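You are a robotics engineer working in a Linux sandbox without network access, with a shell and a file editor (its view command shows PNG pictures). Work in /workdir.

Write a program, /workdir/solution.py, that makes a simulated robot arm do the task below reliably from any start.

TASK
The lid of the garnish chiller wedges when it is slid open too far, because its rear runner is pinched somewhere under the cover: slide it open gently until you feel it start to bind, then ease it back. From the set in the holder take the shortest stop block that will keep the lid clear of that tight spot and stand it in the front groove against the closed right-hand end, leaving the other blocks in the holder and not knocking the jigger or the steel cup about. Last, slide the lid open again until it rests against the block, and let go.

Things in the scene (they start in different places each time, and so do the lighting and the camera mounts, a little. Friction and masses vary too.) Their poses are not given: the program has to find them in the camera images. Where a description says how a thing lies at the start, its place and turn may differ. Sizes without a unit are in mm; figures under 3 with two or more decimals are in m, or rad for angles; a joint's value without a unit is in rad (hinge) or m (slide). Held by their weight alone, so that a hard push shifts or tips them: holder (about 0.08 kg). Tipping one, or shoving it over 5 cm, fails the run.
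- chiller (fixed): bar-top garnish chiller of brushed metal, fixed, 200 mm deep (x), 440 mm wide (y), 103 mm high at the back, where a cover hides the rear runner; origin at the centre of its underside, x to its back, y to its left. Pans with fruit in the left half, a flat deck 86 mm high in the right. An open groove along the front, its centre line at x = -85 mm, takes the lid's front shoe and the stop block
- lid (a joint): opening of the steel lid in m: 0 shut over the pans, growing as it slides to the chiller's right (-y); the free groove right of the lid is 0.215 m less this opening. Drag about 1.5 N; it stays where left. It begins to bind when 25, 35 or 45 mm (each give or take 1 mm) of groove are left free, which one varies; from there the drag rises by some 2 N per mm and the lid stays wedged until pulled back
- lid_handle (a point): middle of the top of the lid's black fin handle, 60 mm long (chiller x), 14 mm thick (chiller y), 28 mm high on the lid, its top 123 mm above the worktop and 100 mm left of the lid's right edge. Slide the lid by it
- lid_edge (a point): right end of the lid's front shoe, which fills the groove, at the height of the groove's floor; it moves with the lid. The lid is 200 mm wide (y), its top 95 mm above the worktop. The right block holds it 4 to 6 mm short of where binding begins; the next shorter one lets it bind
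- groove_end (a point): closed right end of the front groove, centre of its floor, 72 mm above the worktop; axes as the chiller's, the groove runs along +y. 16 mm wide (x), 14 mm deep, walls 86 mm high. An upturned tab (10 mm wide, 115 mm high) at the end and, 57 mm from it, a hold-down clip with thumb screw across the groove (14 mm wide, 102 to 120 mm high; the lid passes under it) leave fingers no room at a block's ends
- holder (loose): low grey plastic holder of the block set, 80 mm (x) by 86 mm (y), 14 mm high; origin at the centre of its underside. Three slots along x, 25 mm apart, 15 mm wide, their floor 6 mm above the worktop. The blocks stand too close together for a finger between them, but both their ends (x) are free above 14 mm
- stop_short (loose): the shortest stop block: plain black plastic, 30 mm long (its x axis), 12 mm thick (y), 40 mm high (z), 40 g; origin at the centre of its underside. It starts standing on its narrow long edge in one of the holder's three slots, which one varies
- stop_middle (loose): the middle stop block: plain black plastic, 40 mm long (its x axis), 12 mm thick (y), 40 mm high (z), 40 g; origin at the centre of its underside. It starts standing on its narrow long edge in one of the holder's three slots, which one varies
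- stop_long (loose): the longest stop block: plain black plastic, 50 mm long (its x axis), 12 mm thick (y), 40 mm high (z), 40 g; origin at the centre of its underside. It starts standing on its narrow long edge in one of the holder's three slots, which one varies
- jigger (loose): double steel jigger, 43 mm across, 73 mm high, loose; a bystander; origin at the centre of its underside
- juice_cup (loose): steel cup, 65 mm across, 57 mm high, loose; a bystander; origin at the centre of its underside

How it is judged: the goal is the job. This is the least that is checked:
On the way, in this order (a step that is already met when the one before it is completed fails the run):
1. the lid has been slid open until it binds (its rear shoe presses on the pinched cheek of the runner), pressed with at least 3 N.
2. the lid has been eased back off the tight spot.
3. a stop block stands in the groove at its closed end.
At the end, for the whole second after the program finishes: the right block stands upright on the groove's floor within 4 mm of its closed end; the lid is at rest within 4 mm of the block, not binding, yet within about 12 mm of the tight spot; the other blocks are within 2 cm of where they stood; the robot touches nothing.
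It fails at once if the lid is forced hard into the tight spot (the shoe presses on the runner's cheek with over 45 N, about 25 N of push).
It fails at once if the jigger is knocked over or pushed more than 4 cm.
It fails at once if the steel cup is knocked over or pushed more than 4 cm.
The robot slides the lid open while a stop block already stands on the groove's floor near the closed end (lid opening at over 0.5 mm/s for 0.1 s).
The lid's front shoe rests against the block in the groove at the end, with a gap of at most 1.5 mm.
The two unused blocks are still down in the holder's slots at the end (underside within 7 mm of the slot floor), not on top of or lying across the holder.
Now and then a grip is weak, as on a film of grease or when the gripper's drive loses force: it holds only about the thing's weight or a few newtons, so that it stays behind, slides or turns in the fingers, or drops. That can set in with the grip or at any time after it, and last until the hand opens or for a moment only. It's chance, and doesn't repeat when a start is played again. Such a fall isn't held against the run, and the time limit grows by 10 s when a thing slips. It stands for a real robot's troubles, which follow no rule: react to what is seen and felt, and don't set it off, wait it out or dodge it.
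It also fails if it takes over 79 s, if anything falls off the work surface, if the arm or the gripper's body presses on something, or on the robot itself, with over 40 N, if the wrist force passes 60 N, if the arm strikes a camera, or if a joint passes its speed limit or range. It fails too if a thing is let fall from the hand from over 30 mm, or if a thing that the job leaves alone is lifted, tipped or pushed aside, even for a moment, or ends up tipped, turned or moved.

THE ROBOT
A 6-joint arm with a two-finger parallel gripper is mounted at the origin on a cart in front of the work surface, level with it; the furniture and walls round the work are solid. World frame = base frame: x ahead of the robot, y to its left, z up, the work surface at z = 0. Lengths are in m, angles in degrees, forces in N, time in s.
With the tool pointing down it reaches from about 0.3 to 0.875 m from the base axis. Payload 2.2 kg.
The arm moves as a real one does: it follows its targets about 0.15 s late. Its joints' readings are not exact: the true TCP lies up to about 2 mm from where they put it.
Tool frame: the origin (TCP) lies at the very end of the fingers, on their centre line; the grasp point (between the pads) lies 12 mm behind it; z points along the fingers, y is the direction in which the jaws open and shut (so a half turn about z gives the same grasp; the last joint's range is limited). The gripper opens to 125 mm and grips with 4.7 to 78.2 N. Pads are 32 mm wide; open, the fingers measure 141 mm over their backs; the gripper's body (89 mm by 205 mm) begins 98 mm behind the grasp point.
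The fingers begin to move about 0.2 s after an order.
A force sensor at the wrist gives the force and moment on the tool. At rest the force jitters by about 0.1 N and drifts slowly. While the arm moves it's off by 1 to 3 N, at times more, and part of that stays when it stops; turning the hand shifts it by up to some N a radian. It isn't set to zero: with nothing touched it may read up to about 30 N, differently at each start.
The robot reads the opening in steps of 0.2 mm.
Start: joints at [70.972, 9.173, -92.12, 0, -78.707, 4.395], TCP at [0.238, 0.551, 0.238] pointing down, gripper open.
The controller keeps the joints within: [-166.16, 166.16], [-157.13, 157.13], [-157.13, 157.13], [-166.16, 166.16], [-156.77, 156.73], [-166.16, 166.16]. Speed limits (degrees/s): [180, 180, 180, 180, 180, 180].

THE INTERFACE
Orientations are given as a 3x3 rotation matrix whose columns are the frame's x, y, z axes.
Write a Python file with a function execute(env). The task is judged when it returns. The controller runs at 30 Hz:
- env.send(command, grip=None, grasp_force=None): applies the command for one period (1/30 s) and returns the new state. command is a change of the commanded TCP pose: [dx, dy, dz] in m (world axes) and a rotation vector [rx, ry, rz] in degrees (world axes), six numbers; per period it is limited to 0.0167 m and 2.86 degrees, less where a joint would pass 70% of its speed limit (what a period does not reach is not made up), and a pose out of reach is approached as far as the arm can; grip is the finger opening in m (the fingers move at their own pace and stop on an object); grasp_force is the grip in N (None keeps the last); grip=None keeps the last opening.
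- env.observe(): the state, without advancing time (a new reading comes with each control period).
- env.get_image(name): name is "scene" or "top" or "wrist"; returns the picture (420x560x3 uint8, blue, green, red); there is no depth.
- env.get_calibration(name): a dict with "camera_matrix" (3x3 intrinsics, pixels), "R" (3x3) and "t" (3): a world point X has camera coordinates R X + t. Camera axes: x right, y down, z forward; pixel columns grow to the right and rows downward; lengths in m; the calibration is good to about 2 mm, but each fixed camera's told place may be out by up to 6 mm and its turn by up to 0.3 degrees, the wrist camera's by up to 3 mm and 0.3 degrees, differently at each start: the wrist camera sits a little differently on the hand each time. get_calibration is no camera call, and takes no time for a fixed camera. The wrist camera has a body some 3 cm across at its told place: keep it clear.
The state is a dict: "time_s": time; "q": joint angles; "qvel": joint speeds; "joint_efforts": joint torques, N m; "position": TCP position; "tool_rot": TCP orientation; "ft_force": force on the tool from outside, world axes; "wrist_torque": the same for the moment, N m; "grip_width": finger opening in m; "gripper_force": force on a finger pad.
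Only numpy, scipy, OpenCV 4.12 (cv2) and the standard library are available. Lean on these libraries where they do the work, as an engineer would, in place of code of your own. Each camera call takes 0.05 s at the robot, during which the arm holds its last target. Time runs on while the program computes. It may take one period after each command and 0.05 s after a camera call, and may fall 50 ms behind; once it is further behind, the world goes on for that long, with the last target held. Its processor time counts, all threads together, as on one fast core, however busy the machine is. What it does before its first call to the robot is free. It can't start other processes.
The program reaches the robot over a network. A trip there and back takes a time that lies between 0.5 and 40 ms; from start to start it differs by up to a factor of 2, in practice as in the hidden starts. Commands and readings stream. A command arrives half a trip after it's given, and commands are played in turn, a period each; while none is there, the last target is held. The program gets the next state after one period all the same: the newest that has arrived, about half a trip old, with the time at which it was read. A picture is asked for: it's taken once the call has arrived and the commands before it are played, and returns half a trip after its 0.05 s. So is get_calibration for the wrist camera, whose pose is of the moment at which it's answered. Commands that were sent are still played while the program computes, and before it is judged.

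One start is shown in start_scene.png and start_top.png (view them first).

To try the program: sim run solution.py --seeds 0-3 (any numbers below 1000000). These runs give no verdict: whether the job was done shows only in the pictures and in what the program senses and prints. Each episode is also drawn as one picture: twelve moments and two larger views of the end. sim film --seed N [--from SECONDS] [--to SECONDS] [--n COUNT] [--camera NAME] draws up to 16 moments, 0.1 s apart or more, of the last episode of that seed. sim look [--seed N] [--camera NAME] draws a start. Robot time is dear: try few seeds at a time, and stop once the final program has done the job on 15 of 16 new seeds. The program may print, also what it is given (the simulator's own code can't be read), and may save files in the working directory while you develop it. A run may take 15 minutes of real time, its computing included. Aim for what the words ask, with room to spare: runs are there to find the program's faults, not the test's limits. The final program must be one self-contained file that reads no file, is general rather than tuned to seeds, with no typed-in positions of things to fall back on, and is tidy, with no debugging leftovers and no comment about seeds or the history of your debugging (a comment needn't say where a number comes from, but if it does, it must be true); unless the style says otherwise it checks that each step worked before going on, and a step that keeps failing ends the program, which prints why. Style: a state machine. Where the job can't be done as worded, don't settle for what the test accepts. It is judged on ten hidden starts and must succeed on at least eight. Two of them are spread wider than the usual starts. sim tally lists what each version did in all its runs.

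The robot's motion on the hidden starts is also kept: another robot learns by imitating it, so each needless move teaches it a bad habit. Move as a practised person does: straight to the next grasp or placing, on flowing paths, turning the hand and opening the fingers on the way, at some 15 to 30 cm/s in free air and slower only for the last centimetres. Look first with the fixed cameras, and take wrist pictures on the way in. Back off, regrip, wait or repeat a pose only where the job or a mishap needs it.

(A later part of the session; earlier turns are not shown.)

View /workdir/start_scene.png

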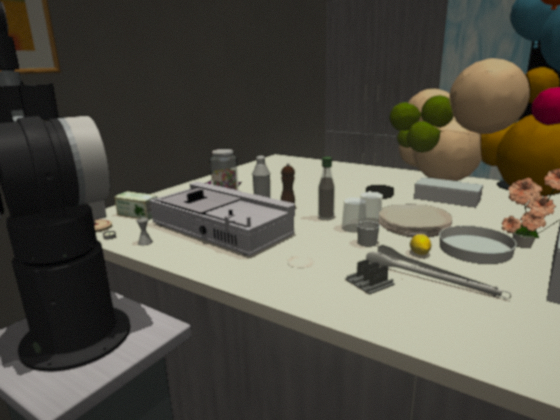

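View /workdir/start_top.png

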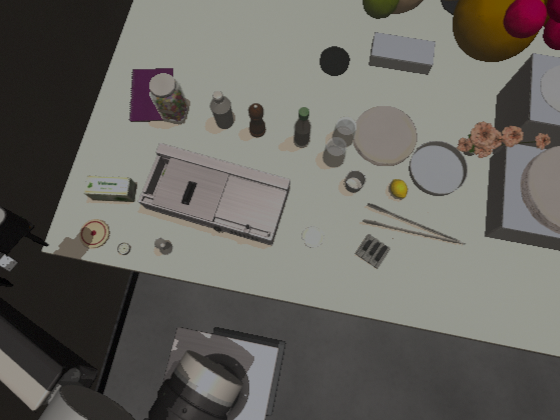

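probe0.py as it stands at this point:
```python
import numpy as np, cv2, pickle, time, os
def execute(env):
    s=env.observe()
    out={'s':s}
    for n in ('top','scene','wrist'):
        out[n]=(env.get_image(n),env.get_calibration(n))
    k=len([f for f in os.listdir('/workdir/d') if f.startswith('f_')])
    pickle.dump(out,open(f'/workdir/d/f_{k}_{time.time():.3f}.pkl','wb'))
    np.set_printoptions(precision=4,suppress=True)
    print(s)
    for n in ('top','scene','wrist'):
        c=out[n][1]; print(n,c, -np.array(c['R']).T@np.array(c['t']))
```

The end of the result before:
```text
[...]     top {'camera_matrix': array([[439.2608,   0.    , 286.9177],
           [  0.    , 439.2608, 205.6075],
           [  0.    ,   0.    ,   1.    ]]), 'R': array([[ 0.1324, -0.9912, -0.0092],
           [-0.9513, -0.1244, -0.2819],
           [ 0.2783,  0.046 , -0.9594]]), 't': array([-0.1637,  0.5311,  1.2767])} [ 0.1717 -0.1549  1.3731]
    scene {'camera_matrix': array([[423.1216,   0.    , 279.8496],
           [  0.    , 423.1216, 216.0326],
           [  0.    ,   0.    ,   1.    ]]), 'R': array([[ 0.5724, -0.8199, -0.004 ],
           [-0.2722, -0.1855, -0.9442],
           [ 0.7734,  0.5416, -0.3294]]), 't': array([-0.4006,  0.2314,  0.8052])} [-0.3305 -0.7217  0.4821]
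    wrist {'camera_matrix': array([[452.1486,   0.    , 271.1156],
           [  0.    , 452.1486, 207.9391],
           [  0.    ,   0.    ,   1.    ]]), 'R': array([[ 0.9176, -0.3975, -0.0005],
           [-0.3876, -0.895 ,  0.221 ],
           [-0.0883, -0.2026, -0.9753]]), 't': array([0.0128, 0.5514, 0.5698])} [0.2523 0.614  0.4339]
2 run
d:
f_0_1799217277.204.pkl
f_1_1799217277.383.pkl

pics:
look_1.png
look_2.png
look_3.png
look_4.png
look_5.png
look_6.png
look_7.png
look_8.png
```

```bash
cd /workdir; cat > rect.py <<'E'
import numpy as np, cv2, pickle, glob
def rect(im,c,z,x0,x1,y0,y1,res):
    K,R,t=[np.array(c[k]) for k in('camera_matrix','R','t')]
    A=np.array([[0,-res,x1],[-res,0,y1],[0,0,z],[0,0,1]])
    H=K@np.c_[R,t]@A
    return cv2.warpPerspective(im,H,(int((y1-y0)/res),int((x1-x0)/res)),flags=cv2.INTER_CUBIC|cv2.WARP_INVERSE_MAP)
if __name__=='__main__':
    o=[]
    for f in sorted(glob.glob('d/f_*'))[:2]:
        d=pickle.load(open(f,'rb'))
        o.append(rect(*d['top'],0.086,0.25,0.85,-0.6,0.5,0.001))
    cv2.imwrite('m.png',np.vstack(o))
E
python3 rect.py
```

View /workdir/m.png

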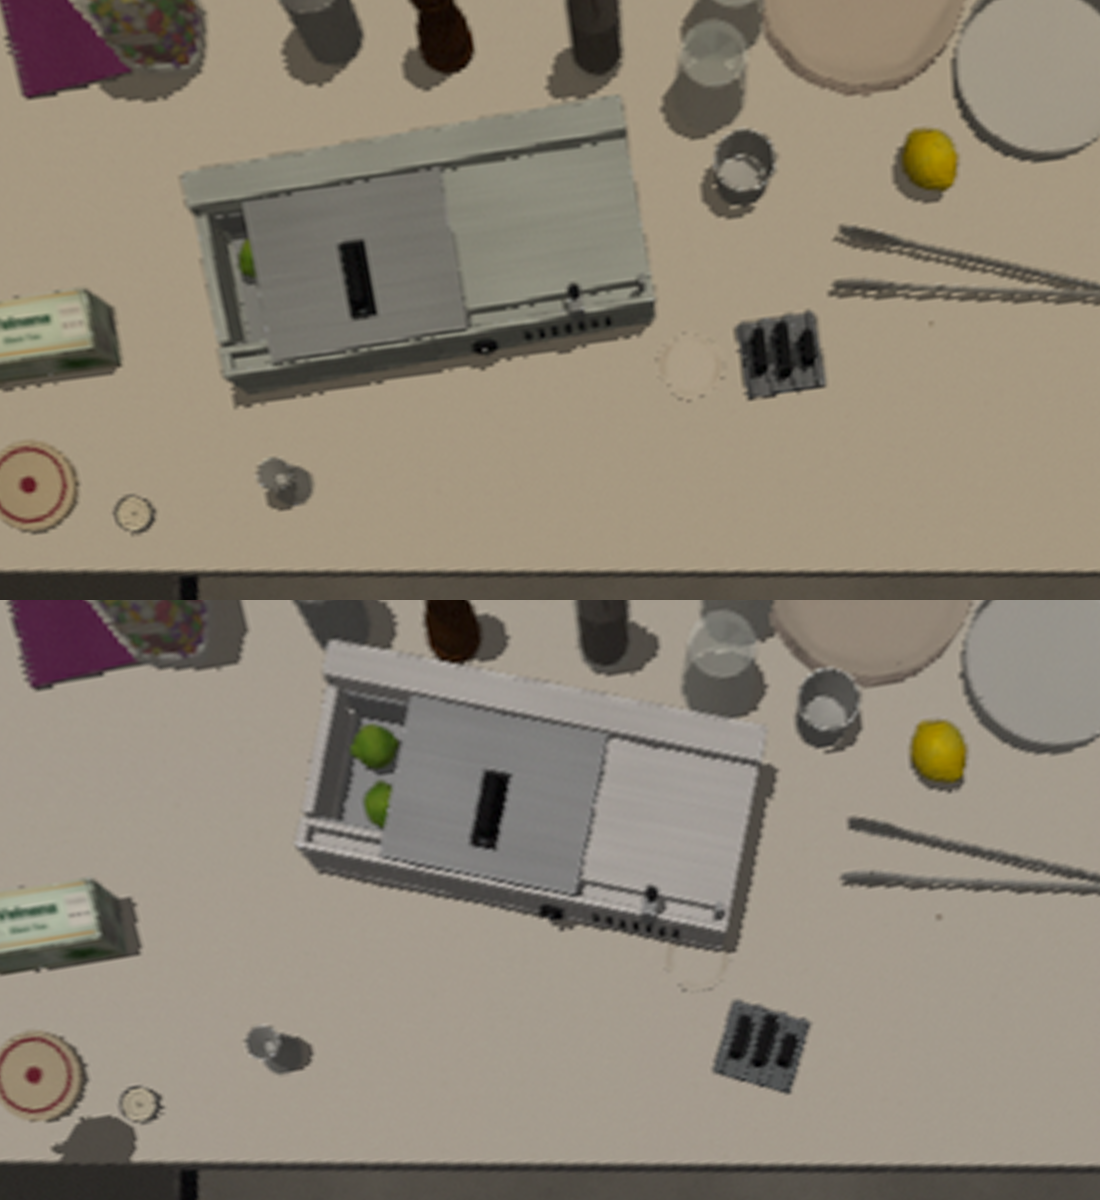

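```bash
cd /workdir; cat > probe1.py <<'E'
import numpy as np, cv2, pickle
from scipy.spatial.transform import Rotation as Ro
def down(yaw,tilt=0):
    return (Ro.from_euler('z',yaw,degrees=True)*Ro.from_euler('y',tilt,degrees=True)*Ro.from_euler('x',180,degrees=True)).as_matrix()
def execute(env):
    log=[];pics=[]
    s=env.observe()
    st={'p':np.array([0.238,0.551,0.238]),'R':down(66.577)}
    def send(p,R,g=None):
        rv=Ro.from_matrix(R@st['R'].T).as_rotvec(degrees=True)
        s=env.send(np.r_[p-st['p'],rv],grip=g); st['p']=p;st['R']=R
        log.append((p,R,s)); return s
    def move(p,R,g=None,v=0.25):
        p=np.array(p,float);p0=st['p'];R0=st['R'];rv=Ro.from_matrix(R@R0.T).as_rotvec()
        T=max(np.linalg.norm(p-p0)/v*1.5,np.degrees(np.linalg.norm(rv))/70*1.5,0.5);n=int(T*30)
        for i in range(1,n+1):
            u=i/n;u=u*u*(3-2*u)
            send(p0+(p-p0)*u,Ro.from_rotvec(rv*u).as_matrix()@R0,g)
        for i in range(15): s=send(p,R,g)
        im=env.get_image('wrist');c=env.get_calibration('wrist');s=env.observe()
        pics.append((im,c,s))
        print(np.round(s['time_s'],2),p,np.round((s['position']-p)*1e3,1),np.round(Ro.from_matrix(s['tool_rot']@R.T).as_rotvec(degrees=True),2),np.round(s['ft_force'],1),np.round(s['q']))
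    for i in range(10): send(st['p'],st['R'])
    move([0.57,0.05,0.26],down(-11))
    move([0.62,0.01,0.16],down(-11),0.05)
    move([0.57,-0.17,0.22],down(-11),0.125)
    move([0.54,-0.18,0.14],down(-11),0.08)
    move([0.545,-0.18,0.14],down(-101),0.03)
    move([0.545,-0.18,0.15],down(-56),0.012)
    move([0.415,-0.268,0.16],down(-105),0.125)
    move([0.415,-0.268,0.08],down(-105),0.07)
    move([0.415,-0.268,0.10],down(-15),0.07)
    move([0.48,-0.22,0.18],down(30),0.07)
    move([0.545,-0.18,0.14],down(79),0.03)
    pics.append((env.get_image('scene'),env.get_calibration('scene'),env.observe()))
    pickle.dump((log,pics),open('/workdir/d/survey0.pkl','wb'))
E
sim run probe1.py --seeds 0; python3 -c "
import pickle,cv2,numpy as np
l,p=pickle.load(open('d/survey0.pkl','rb'))
im=[x[0] for x in p]
cv2.imwrite('m.png',np.vstack([np.hstack(im[i:i+3]) for i in range(0,12,3)]))"
```

View /workdir/m.png

```text
seed 0: ran (22.12 s)
  peaks (forces smoothed over 0.04 s; joint_speed as a share of its limit): {'wrist_N': 2.47, 'joint_speed': 0.39}
  printed:
    4.5 [0.57 0.05 0.26] [ 0.4 -0.3  0.5] [-0.   -0.    0.02] [  9.6   0.7 -12.6] [ 10.   5. -95.  -0. -81.  21.]
    5.77 [0.62 0.01 0.16] [ 0.8 -0.3  1.2] [-0.   -0.06  0.02] [  9.5   0.4 -12.9] [  5.  15. -94.  -0. -71.  16.]
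    7.5 [ 0.57 -0.17  0.22] [0.6 0.1 0.4] [-0.    0.01  0.06] [  9.6   0.5 -12.5] [-12.   9. -94.  -0. -77.  -1.]
    8.57 [ 0.54 -0.18  0.14] [ 0.9 -0.5  1. ] [-0.02 -0.05  0.01] [  9.7   0.5 -12.7] [ -14.    9. -103.   -0.  -68.   -3.]
    11.03 [ 0.545 -0.18   0.14 ] [ 0.5 -0.5  0.3] [ 0.   -0.01 -0.01] [  2.7  -6.8 -12.5] [ -14.   10. -102.    0.  -68.   87.]
    12.53 [ 0.545 -0.18   0.15 ] [ 0.4 -0.3  0.3] [ 0.01  0.01 -0.  ] [  7.6  -4.2 -12.5] [ -14.    9. -102.    0.  -69.   42.]
    14.13 [ 0.415 -0.268  0.16 ] [ 1.  -0.2  1. ] [-0.02 -0.05  0.04] [  2.2  -6.5 -12.6] [ -27.   -3. -113.    0.  -70.   77.]
    15.2 [ 0.415 -0.268  0.08 ] [ 0.9 -0.7  1. ] [-0.03 -0.05 -0.  ] [  2.   -6.9 -12.5] [ -28.    3. -117.   -0.  -60.   77.]
    17.67 [ 0.415 -0.268  0.1  ] [ 0.4 -0.4  0.3] [ 0.    0.   -0.01] [  9.3  -0.2 -12.7] [ -28.    1. -116.    0.  -63.  -13.]
    19.17 [ 0.48 -0.22  0.18] [ 0.2 -0.5  0.4] [ 0.01  0.01 -0.03] [  7.9   5.  -12.5] [ -20.    1. -107.    0.  -72.  -50.]
    20.77 [ 0.545 -0.18   0.14 ] [ 0.2 -0.4  0.2] [ 0.02  0.05 -0.01] [  2.3   7.4 -12.5] [ -14.   10. -102.    0.  -68.  -93.]
seed 0 drawn, picture: /workdir/pics/film_3_0.png
1 run
```

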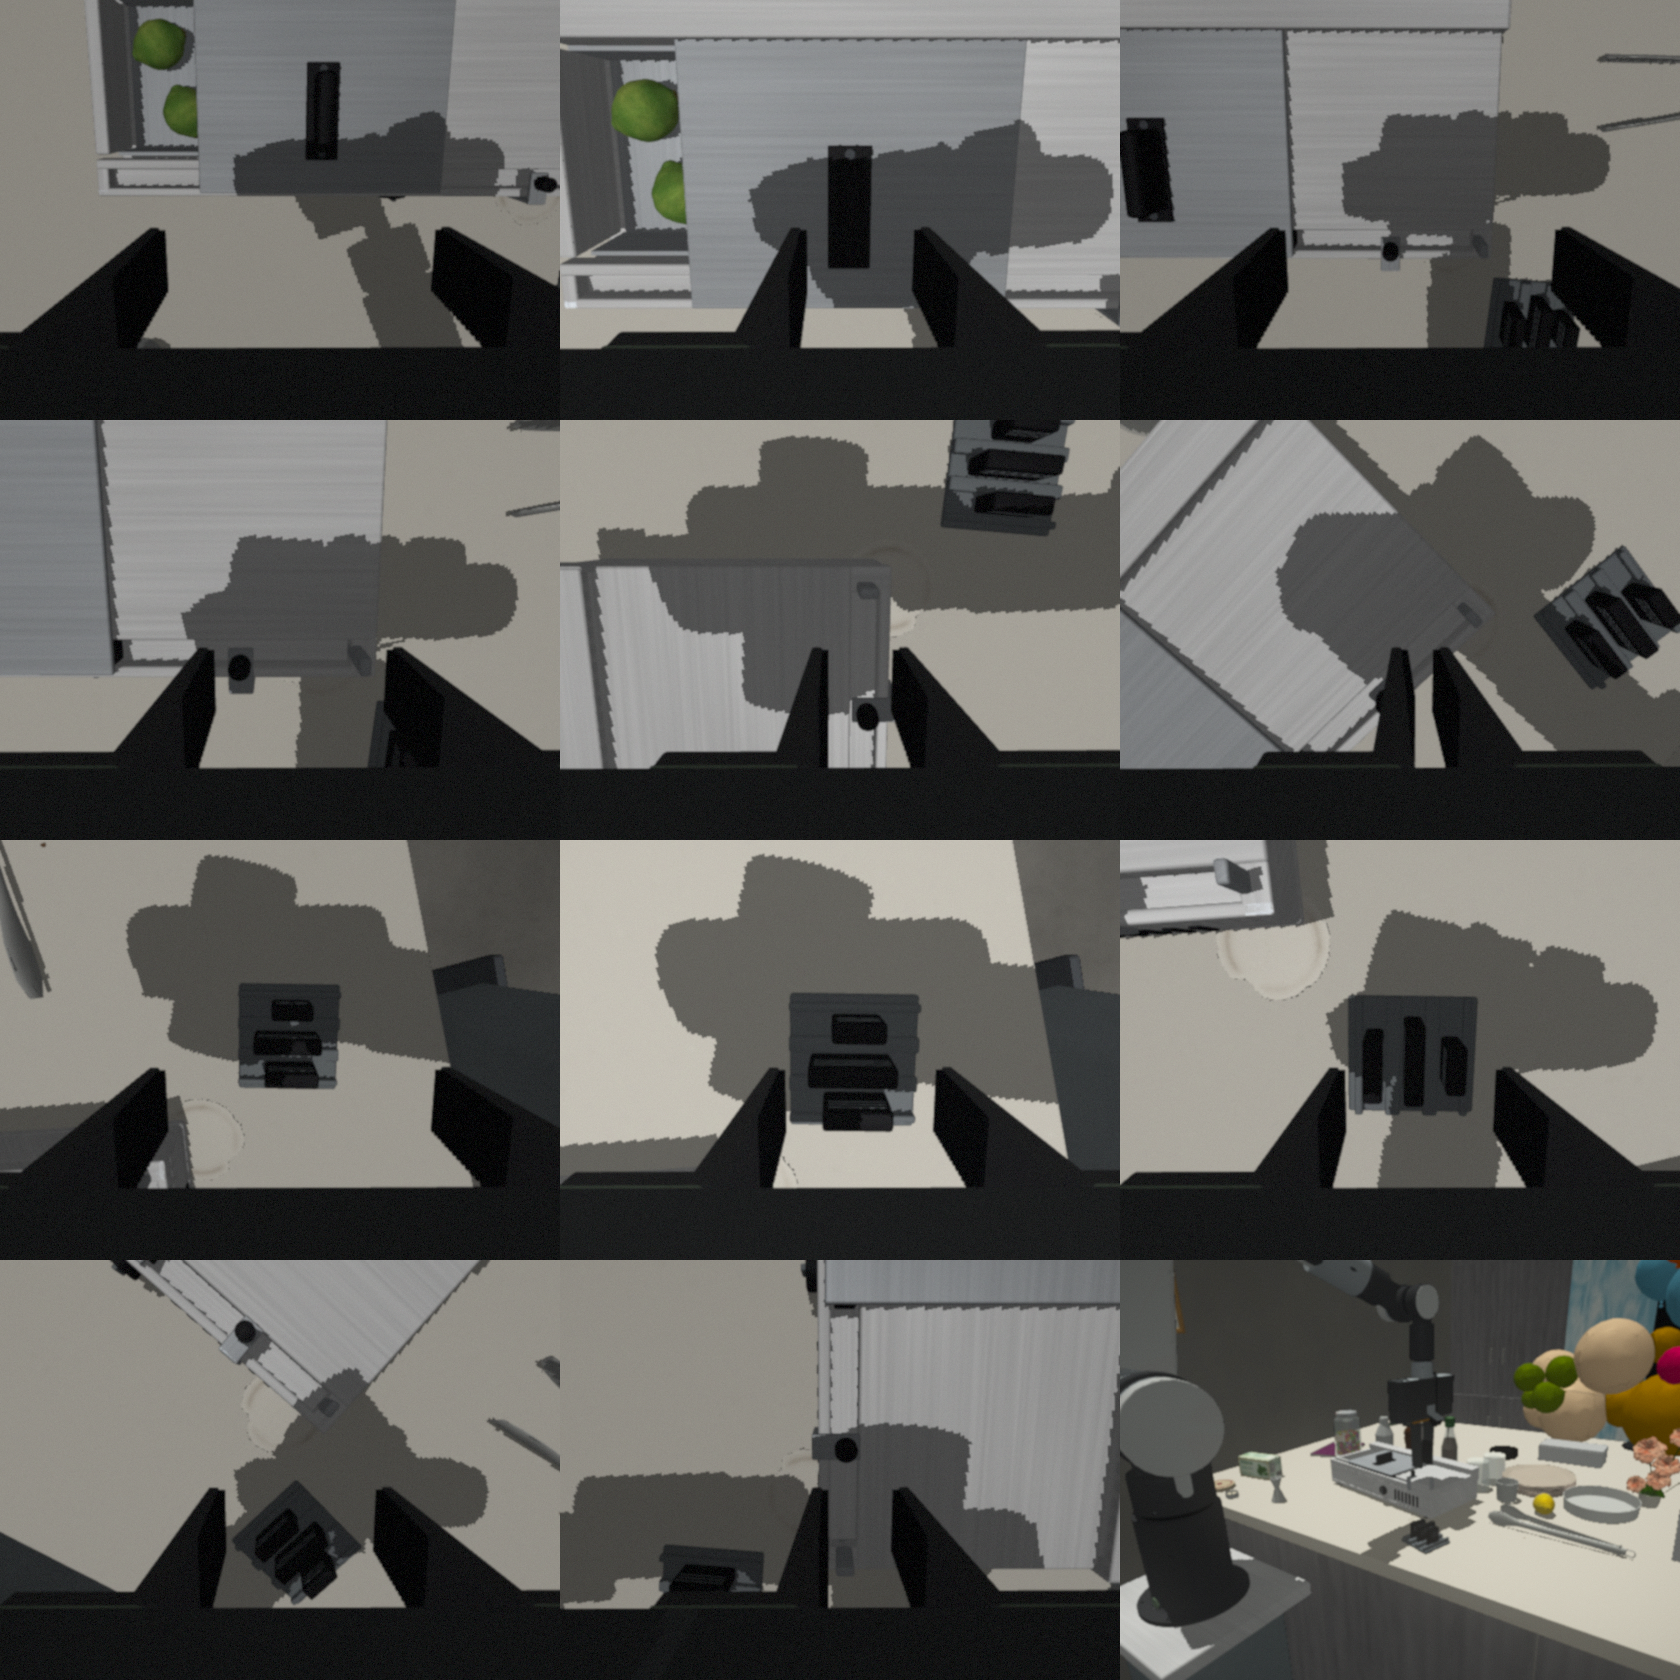

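```bash
cd /workdir; cat > z.py <<'E'
import pickle,cv2,numpy as np
l,p=pickle.load(open('d/survey0.pkl','rb'))
def z(i,x,y,w=200,h=150,k=4,g=0.5):
    im=p[i][0][y:y+h,x:x+w].astype(np.float32)/255
    im=cv2.resize(im,None,fx=k,fy=k,interpolation=cv2.INTER_CUBIC).clip(0,1)**g
    im=(im-im.min())/(im.max()-im.min())
    return (im*255).astype(np.uint8)
cv2.imwrite('m.png',np.vstack([np.hstack([z(0,230,40),z(2,0,90)]),np.hstack([z(3,200,180),z(4,200,120)]),np.hstack([z(8,40,0),z(9,180,40)])]))
cv2.imwrite('m2.png',np.vstack([np.hstack([z(7,190,145),z(8,190,145)]),np.hstack([z(10,190,20),z(10,190,160)]),np.hstack([z(0,50,200),z(0,360,200)])]))
E
python3 z.py
```

View /workdir/m.png

View /workdir/m2.png

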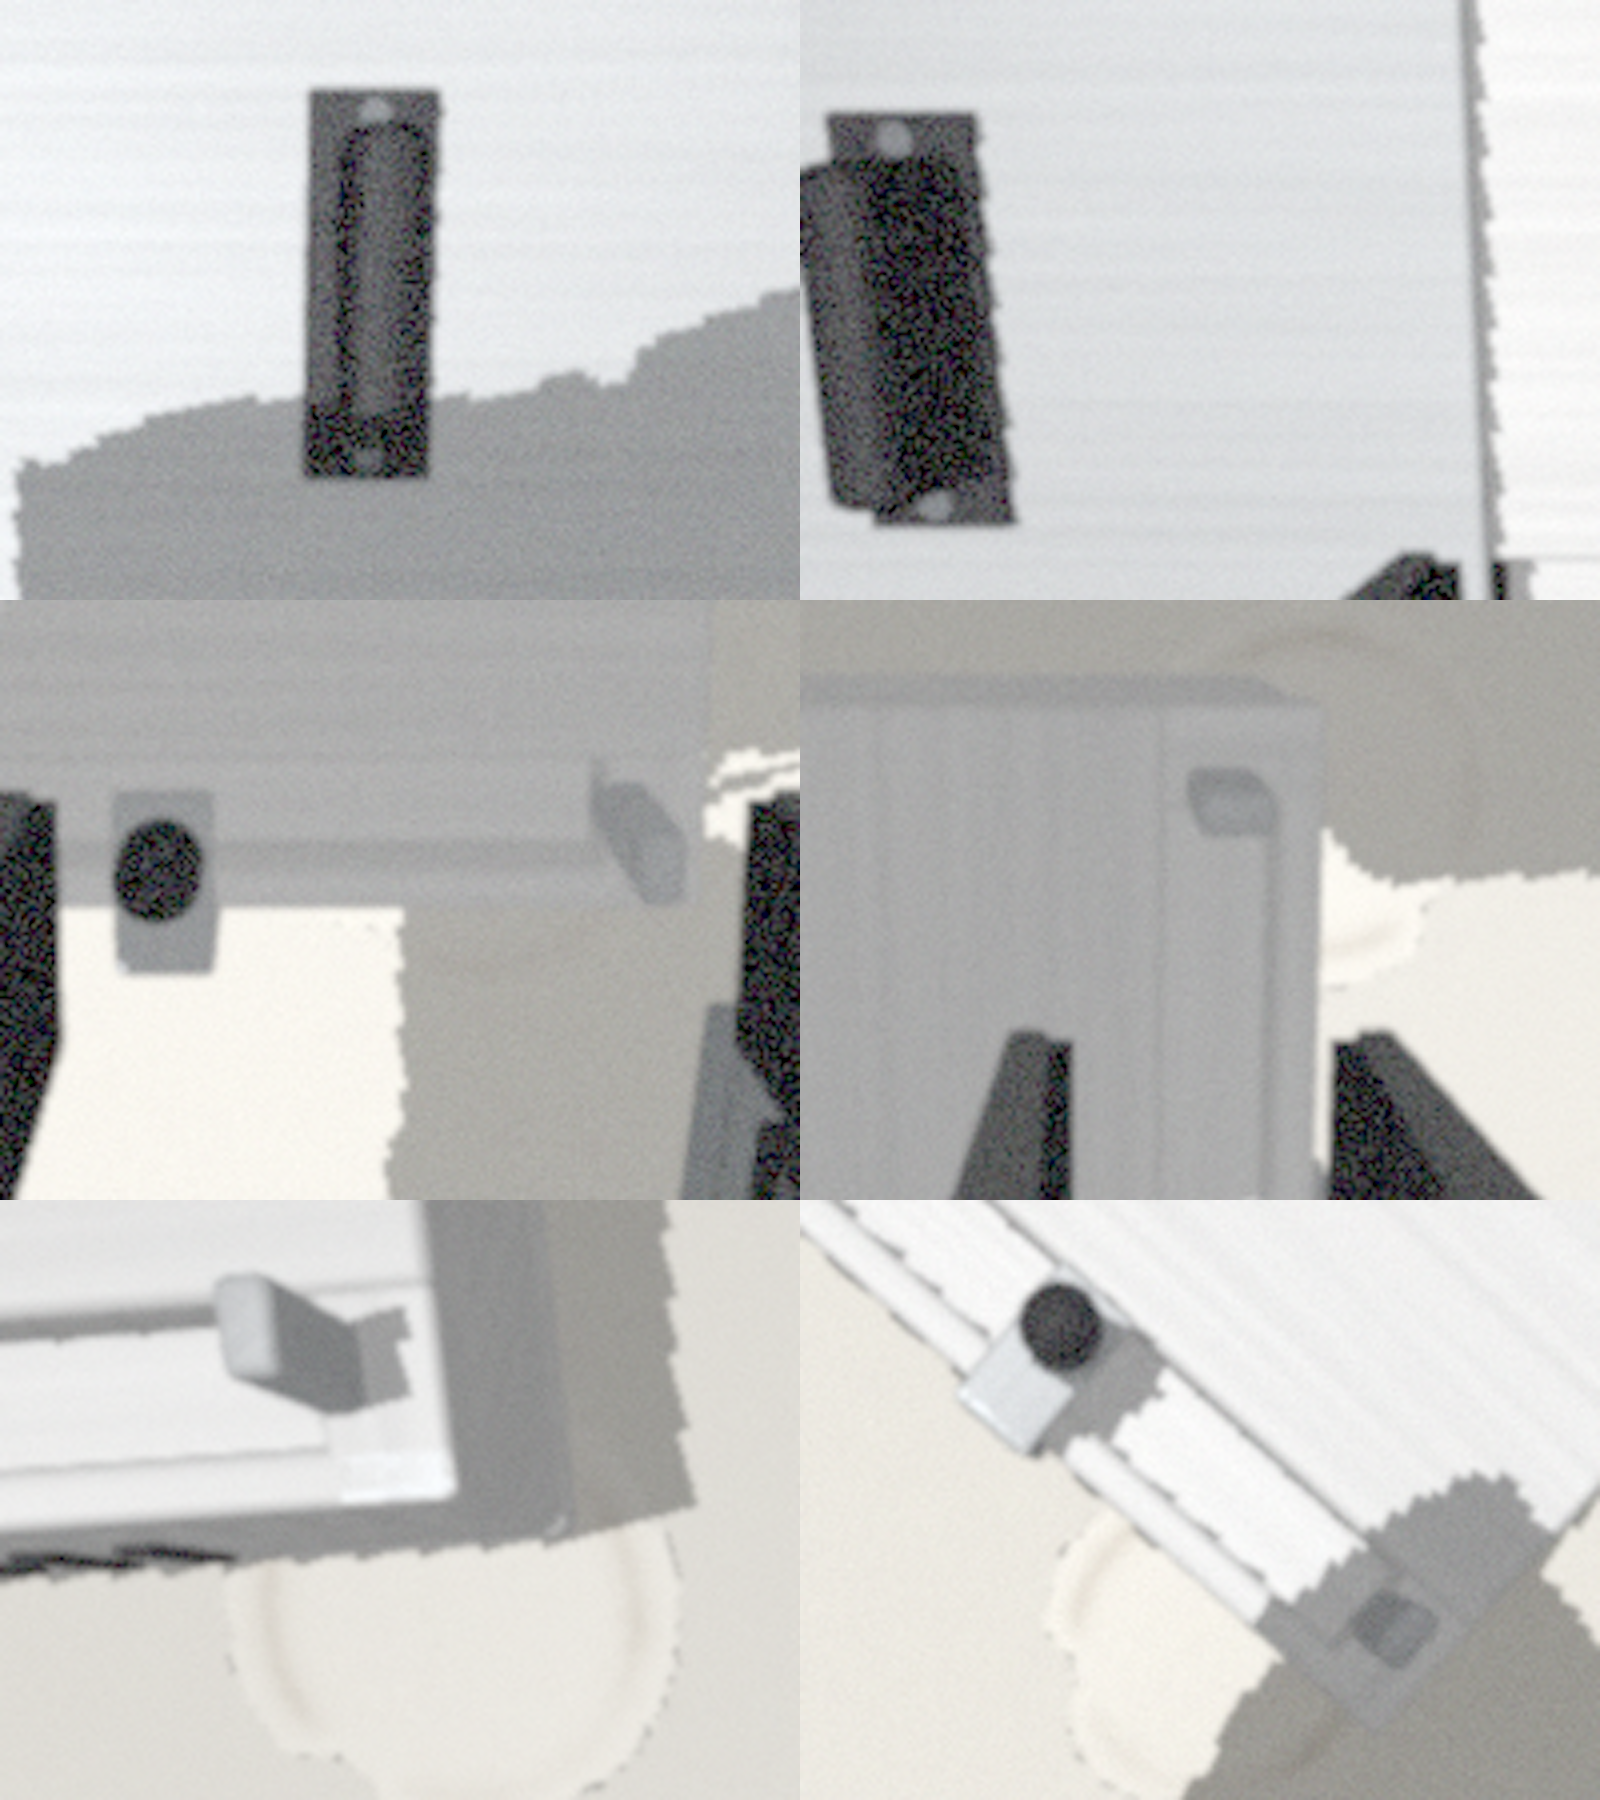

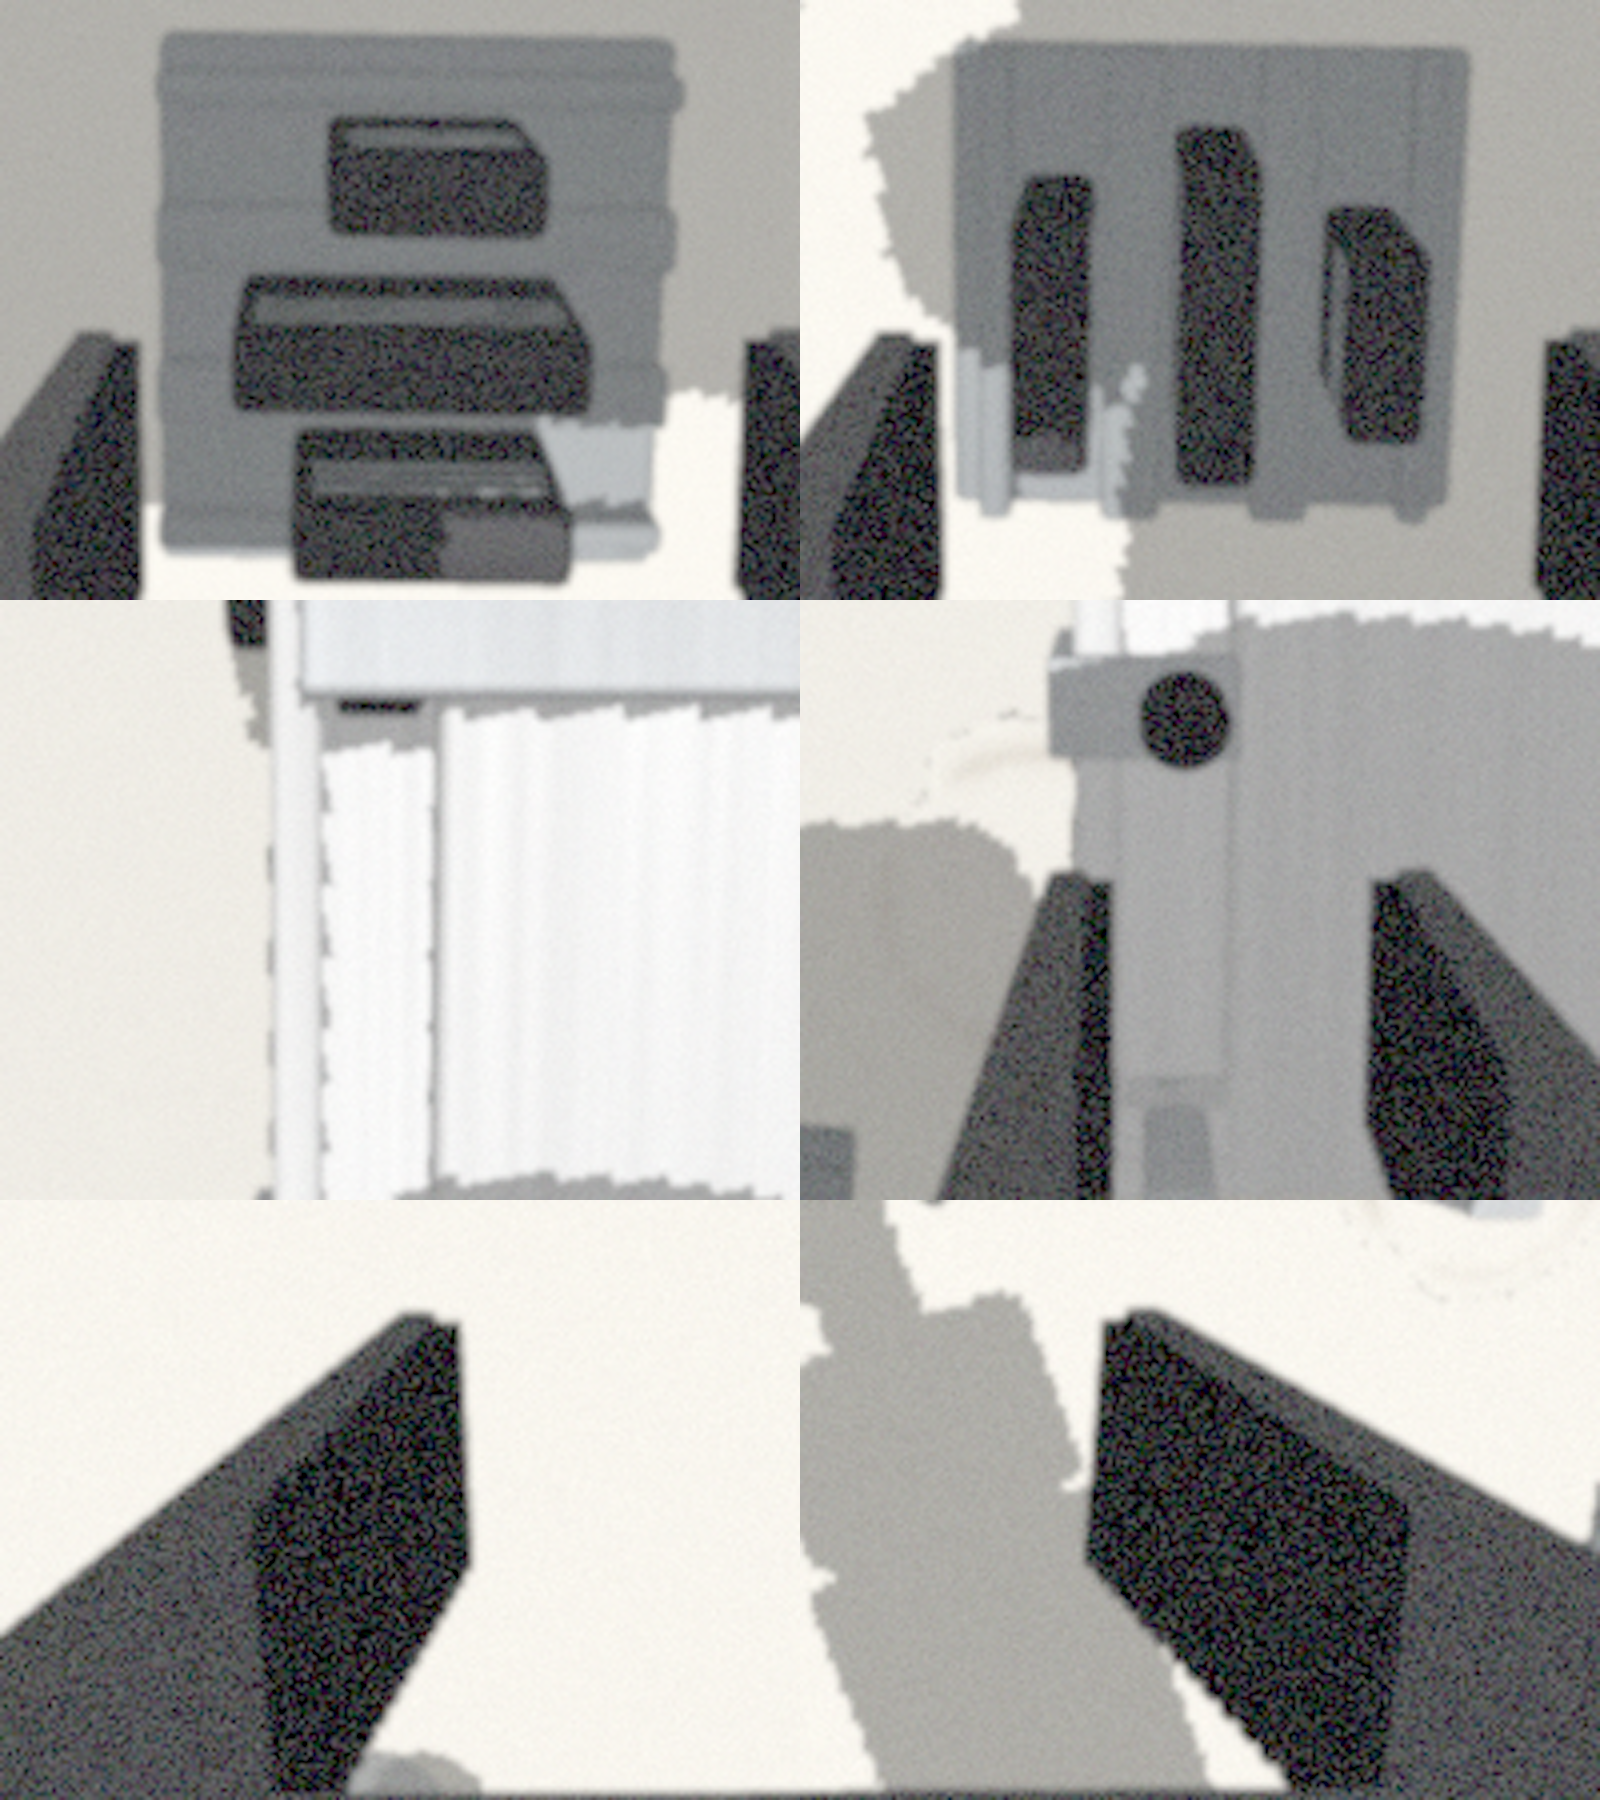

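```bash
cd /workdir; cat > a.py <<'E'
import pickle,cv2,numpy as np
np.set_printoptions(precision=2,suppress=True,linewidth=170)
l,p=pickle.load(open('d/survey0.pkl','rb'))
for i in list(range(0,16))+list(range(20,175,4)):
    c,R,s=l[i]
    print(i,round(s['time_s'],3),c*1e3,(s['position']-c)*1e3,s['tool_rot'].T@s['ft_force'],round(s['grip_width']*1e3,1))
np.set_printoptions(precision=5)
for im,c,s in p[:3]:
    R=np.array(c['R']);t=np.array(c['t'])
    print(R@s['tool_rot'], s['tool_rot'].T@(-R.T@t-s['position']))
E
python3 a.py; python3 -c "import matplotlib; print(matplotlib.__version__)"
```

```bash
cd /workdir; cat > probe0.py <<'E'
import numpy as np, pickle, time
def execute(env):
    out={}
    for n in ('top','scene'):
        out[n]=(env.get_image(n),env.get_calibration(n))
    for i in range(8): env.send(np.zeros(6))
    out['wrist']=(env.get_image('wrist'),env.get_calibration('wrist'))
    out['s']=env.observe()
    name=f'/workdir/d/g_{int(out["top"][0].sum())}.pkl'
    pickle.dump(out,open(name,'wb')); print(name,out['s']['position'])
E
sim run probe0.py --seeds 0-23 | grep -v -e peaks -e printed | paste - - | tee d/g_index.txt
```

```text
0 0.033 [238. 551. 238.] [-2.28 -5.63 -8.95] [ 8.25  1.13 12.63] 125.1
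1 0.067 [238. 551. 238.] [-2.31 -5.79 -9.17] [ 8.21  0.95 13.1 ] 125.1
2 0.1 [238. 551. 238.] [-2.28 -5.68 -9.02] [ 8.05  0.72 12.72] 125.1
3 0.133 [238. 551. 238.] [-2.24 -5.48 -8.73] [ 8.13  0.72 12.15] 125.1
4 0.167 [238. 551. 238.] [-2.21 -5.37 -8.59] [ 8.52  0.63 11.95] 125.1
5 0.2 [238. 551. 238.] [-2.26 -5.48 -8.74] [ 8.41  0.22 12.41] 125.1
6 0.233 [238. 551. 238.] [-2.27 -5.66 -8.98] [ 8.02  0.46 13.01] 125.1
7 0.267 [238. 551. 238.] [-2.3  -5.73 -9.07] [ 7.96  0.7  13.07] 125.1
8 0.3 [238. 551. 238.] [-2.29 -5.63 -8.94] [ 8.12  0.45 12.63] 125.1
9 0.333 [238. 551. 238.] [-2.25 -5.47 -8.73] [ 8.35  0.39 12.38] 125.1
10 0.367 [238.08 550.87 238.01] [-2.3  -5.31 -8.66] [ 8.16  0.54 12.27] 125.1
11 0.4 [238.34 550.49 238.02] [-2.57 -5.01 -8.81] [ 8.15  0.46 12.21] 125.1
12 0.433 [238.75 549.86 238.05] [-3.03 -4.5  -9.  ] [ 7.95  0.66 12.7 ] 125.1
13 0.467 [239.33 548.99 238.09] [-3.62 -3.68 -9.11] [ 8.01  0.56 12.82] 125.1
14 0.5 [240.07 547.88 238.14] [-4.34 -2.46 -9.01] [ 8.33  0.52 12.81] 125.1
15 0.533 [240.96 546.53 238.2 ] [-5.14 -1.14 -8.67] [ 8.62 -0.11 13.71] 125.1
20 0.7 [247.63 536.47 238.64] [-6.57  7.   -2.78] [ 8.26 -0.4  11.95] 125.1
24 0.833 [255.43 524.69 239.16] [-8.36 10.9  -1.16] [ 7.41 -0.47 12.35] 125.1
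28 0.967 [265.21 509.94 239.8 ] [-9.99 14.5  -0.57] [ 7.32 -0.39 13.3 ] 125.1
32 1.1 [276.76 492.51 240.57] [-11.65  17.66  -0.26] [ 8.51  0.25 12.86] 125.1
36 1.233 [289.88 472.72 241.44] [-13.27  20.4   -0.23] [ 8.97 -0.11 12.8 ] 125.1
40 1.367 [304.36 450.86 242.4 ] [-14.63  22.9   -0.23] [10.13 -1.26 13.38] 125.1
44 1.5 [320.   427.25 243.43] [-15.71  25.28  -0.28] [ 9.82 -0.37 12.65] 125.1
48 1.633 [336.61 402.19 244.53] [-16.44  27.43  -0.19] [ 9.15 -0.04 11.26] 125.1
52 1.767 [353.98 375.98 245.69] [-17.33  28.74  -0.14] [ 9.88 -1.95 13.52] 125.1
56 1.9 [371.9  348.94 246.87] [-17.95  29.72  -0.07] [ 9.27  0.28 12.52] 125.1
60 2.033 [390.18 321.35 248.08] [-18.35  30.35  -0.03] [10.53 -0.11 12.32] 125.1
64 2.167 [408.61 293.54 249.31] [-18.55  30.61  -0.02] [ 8.43 -0.98 13.21] 125.1
68 2.3 [426.99 265.81 250.52] [-18.53  30.55   0.02] [ 9.74 -1.91 11.46] 125.1
72 2.433 [445.12 238.45 251.72] [-18.54  29.91  -0.36] [10.22 -1.01 13.66] 125.1
76 2.567 [462.79 211.79 252.9 ] [-19.09  28.55  -0.9 ] [ 9.16 -0.63 11.86] 125.1
80 2.7 [479.8  186.12 254.02] [-18.41  27.54  -0.73] [ 9.45 -2.26 13.67] 125.1
84 2.833 [495.95 161.74 255.09] [-17.58  26.15  -0.72] [ 9.88 -2.33 12.55] 125.1
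88 2.967 [511.04 138.97 256.09] [-16.54  24.36  -0.72] [10.03 -1.9  11.57] 125.1
92 3.1 [524.87 118.11 257.01] [-15.28  22.27  -0.73] [10.46 -2.92 11.98] 125.1
96 3.233 [537.22  99.46 257.83] [-13.77  19.84  -0.68] [10.05 -1.01 13.05] 125.1
100 3.367 [547.91  83.33 258.54] [-12.13  17.03  -0.67] [ 9.21 -0.64 12.83] 125.1
104 3.5 [556.73  70.03 259.12] [-9.81 14.3  -0.41] [10.12 -2.42 13.42] 125.1
108 3.633 [563.47  59.86 259.57] [-7.43 11.2  -0.29] [ 8.67 -1.7  14.02] 125.1
112 3.767 [567.93  53.12 259.86] [-4.93  7.65 -0.14] [ 9.69 -1.74 12.26] 125.1
116 3.9 [569.92  50.13 259.99] [-2.27  3.69  0.1 ] [ 9.76 -1.7  13.32] 125.1
120 4.033 [570.  50. 260.] [-0.17  0.53  0.31] [ 9.04 -2.33 12.26] 125.1
124 4.167 [570.  50. 260.] [0.27 0.02 0.52] [ 9.1  -2.23 12.62] 125.1
128 4.3 [570.  50. 260.] [ 0.36 -0.06  0.6 ] [ 9.22 -2.51 12.55] 125.1
132 4.433 [570.  50. 260.] [ 0.39 -0.18  0.55] [ 9.05 -2.58 12.64] 125.1
136 4.633 [574.75  46.2  250.5 ] [-4.22  3.25  9.76] [ 9.01 -2.95 12.03] 125.1
140 4.767 [586.24  37.01 227.52] [-9.61  9.07 24.79] [ 7.89 -1.26 10.89] 117.4
144 4.9 [600.32  25.74 199.36] [-12.59  11.61  31.11] [ 9.96 -1.78 11.19] 83.9
148 5.033 [612.85  15.72 174.31] [-13.26  10.3   27.19] [10.26 -2.   13.16] 54.0
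152 5.167 [619.67  10.26 160.66] [-10.35   5.34  13.75] [ 9.28  0.   15.29] 50.2
156 5.3 [620.  10. 160.] [-3.87 -0.15  0.65] [10.33 -1.65 14.45] 50.0
160 5.433 [620.  10. 160.] [-0.03 -0.34  1.01] [ 9.3  -2.42 12.46] 50.0
164 5.567 [620.  10. 160.] [ 0.57 -0.35  1.09] [ 8.89 -1.9  12.7 ] 50.0
168 5.7 [620.  10. 160.] [ 0.99 -0.29  1.37] [ 9.19 -2.3  12.36] 50.0
172 5.9 [618.19   3.48 162.17] [ 2.78  6.14 -0.85] [ 9.21 -2.64 12.3 ] 50.0
[[ 0.00044  1.      -0.00056]
 [-0.97868  0.00031 -0.20541]
 [-0.20541  0.00064  0.97868]] [ 0.06602 -0.01232 -0.20557]
[[ 0.00043  1.      -0.00056]
 [-0.97868  0.00031 -0.2054 ]
 [-0.2054   0.00064  0.97868]] [ 0.06603 -0.0123  -0.20556]
[[ 0.00046  1.      -0.00057]
 [-0.97868  0.00034 -0.2054 ]
 [-0.2054   0.00065  0.97868]] [ 0.06603 -0.01234 -0.20556]
Traceback (most recent call last):
  File "<string>", line 1, in <module>
    import matplotlib; print(matplotlib.__version__)
    ^^^^^^^^^^^^^^^^^
ModuleNotFoundError: No module named 'matplotlib'
```

```text
seed 0: ran (1.74 s)	    /workdir/d/g_75645590.pkl [0.23571456 0.54533127 0.22900493]
seed 1: ran (1.75 s)	    /workdir/d/g_73975857.pkl [0.23570746 0.54532979 0.2289852 ]
seed 2: ran (1.74 s)	    /workdir/d/g_75236594.pkl [0.23570361 0.54532342 0.22900533]
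seed 3: ran (1.75 s)	    /workdir/d/g_74649626.pkl [0.2357078  0.54534104 0.22900246]
seed 4: ran (1.74 s)	    /workdir/d/g_77878497.pkl [0.23569981 0.5453299  0.22901548]
seed 5: ran (1.76 s)	    /workdir/d/g_74247163.pkl [0.23570853 0.54531489 0.22897453]
seed 6: ran (1.75 s)	    /workdir/d/g_68208088.pkl [0.2357017  0.54532346 0.22900066]
seed 7: ran (1.74 s)	    /workdir/d/g_67387365.pkl [0.23569282 0.5453478  0.22901189]
seed 8: ran (1.75 s)	    /workdir/d/g_77296738.pkl [0.23571443 0.54533312 0.22899076]
seed 9: ran (1.76 s)	    /workdir/d/g_75342885.pkl [0.23570995 0.54532224 0.22897891]
seed 10: ran (1.75 s)	    /workdir/d/g_79647586.pkl [0.23569793 0.54531732 0.22896429]
seed 11: ran (1.74 s)	    /workdir/d/g_72617923.pkl [0.23572882 0.54533692 0.2290235 ]
seed 12: ran (1.74 s)	    /workdir/d/g_74713520.pkl [0.23571873 0.54533351 0.22900836]
seed 13: ran (1.74 s)	    /workdir/d/g_75408629.pkl [0.23570774 0.54533324 0.2289897 ]
seed 14: ran (1.74 s)	    /workdir/d/g_77213429.pkl [0.23568371 0.54533817 0.22901058]
seed 15: ran (1.75 s)	    /workdir/d/g_79413127.pkl [0.23572117 0.54531619 0.22899756]
seed 16: ran (1.74 s)	    /workdir/d/g_77095600.pkl [0.23571238 0.54533687 0.22901284]
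seed 17: ran (1.74 s)	    /workdir/d/g_66090992.pkl [0.23571519 0.54532013 0.2289997 ]
seed 18: ran (1.76 s)	    /workdir/d/g_71023634.pkl [0.23569    0.54533393 0.22898695]
seed 19: ran (1.75 s)	    /workdir/d/g_70714714.pkl [0.23570157 0.54531412 0.22897877]
seed 20: ran (1.74 s)	    /workdir/d/g_69283815.pkl [0.23570825 0.54534207 0.22901969]
seed 21: ran (1.74 s)	    /workdir/d/g_72764194.pkl [0.23571526 0.54534009 0.22903683]
seed 22: ran (1.74 s)	    /workdir/d/g_77623274.pkl [0.23570355 0.54534212 0.22902197]
seed 23: ran (1.74 s)	    /workdir/d/g_65388408.pkl [0.23569747 0.54532377 0.22899544]
seed 0 drawn, picture: /workdir/pics/film_27_0.png	seed 1 drawn, picture: /workdir/pics/film_27_1.png
seed 2 drawn, picture: /workdir/pics/film_27_2.png	seed 3 drawn, picture: /workdir/pics/film_27_3.png
seed 4 drawn, picture: /workdir/pics/film_27_4.png	seed 5 drawn, picture: /workdir/pics/film_27_5.png
seed 6 drawn, picture: /workdir/pics/film_27_6.png	seed 7 drawn, picture: /workdir/pics/film_27_7.png
seed 8 drawn, picture: /workdir/pics/film_27_8.png	seed 9 drawn, picture: /workdir/pics/film_27_9.png
seed 10 drawn, picture: /workdir/pics/film_27_10.png	seed 11 drawn, picture: /workdir/pics/film_27_11.png
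seed 12 drawn, picture: /workdir/pics/film_27_12.png	seed 13 drawn, picture: /workdir/pics/film_27_13.png
seed 14 drawn, picture: /workdir/pics/film_27_14.png	seed 15 drawn, picture: /workdir/pics/film_27_15.png
seed 16 drawn, picture: /workdir/pics/film_27_16.png	seed 17 drawn, picture: /workdir/pics/film_27_17.png
seed 18 drawn, picture: /workdir/pics/film_27_18.png	seed 19 drawn, picture: /workdir/pics/film_27_19.png
seed 20 drawn, picture: /workdir/pics/film_27_20.png	seed 21 drawn, picture: /workdir/pics/film_27_21.png
seed 22 drawn, picture: /workdir/pics/film_27_22.png	seed 23 drawn, picture: /workdir/pics/film_27_23.png
24 run
```

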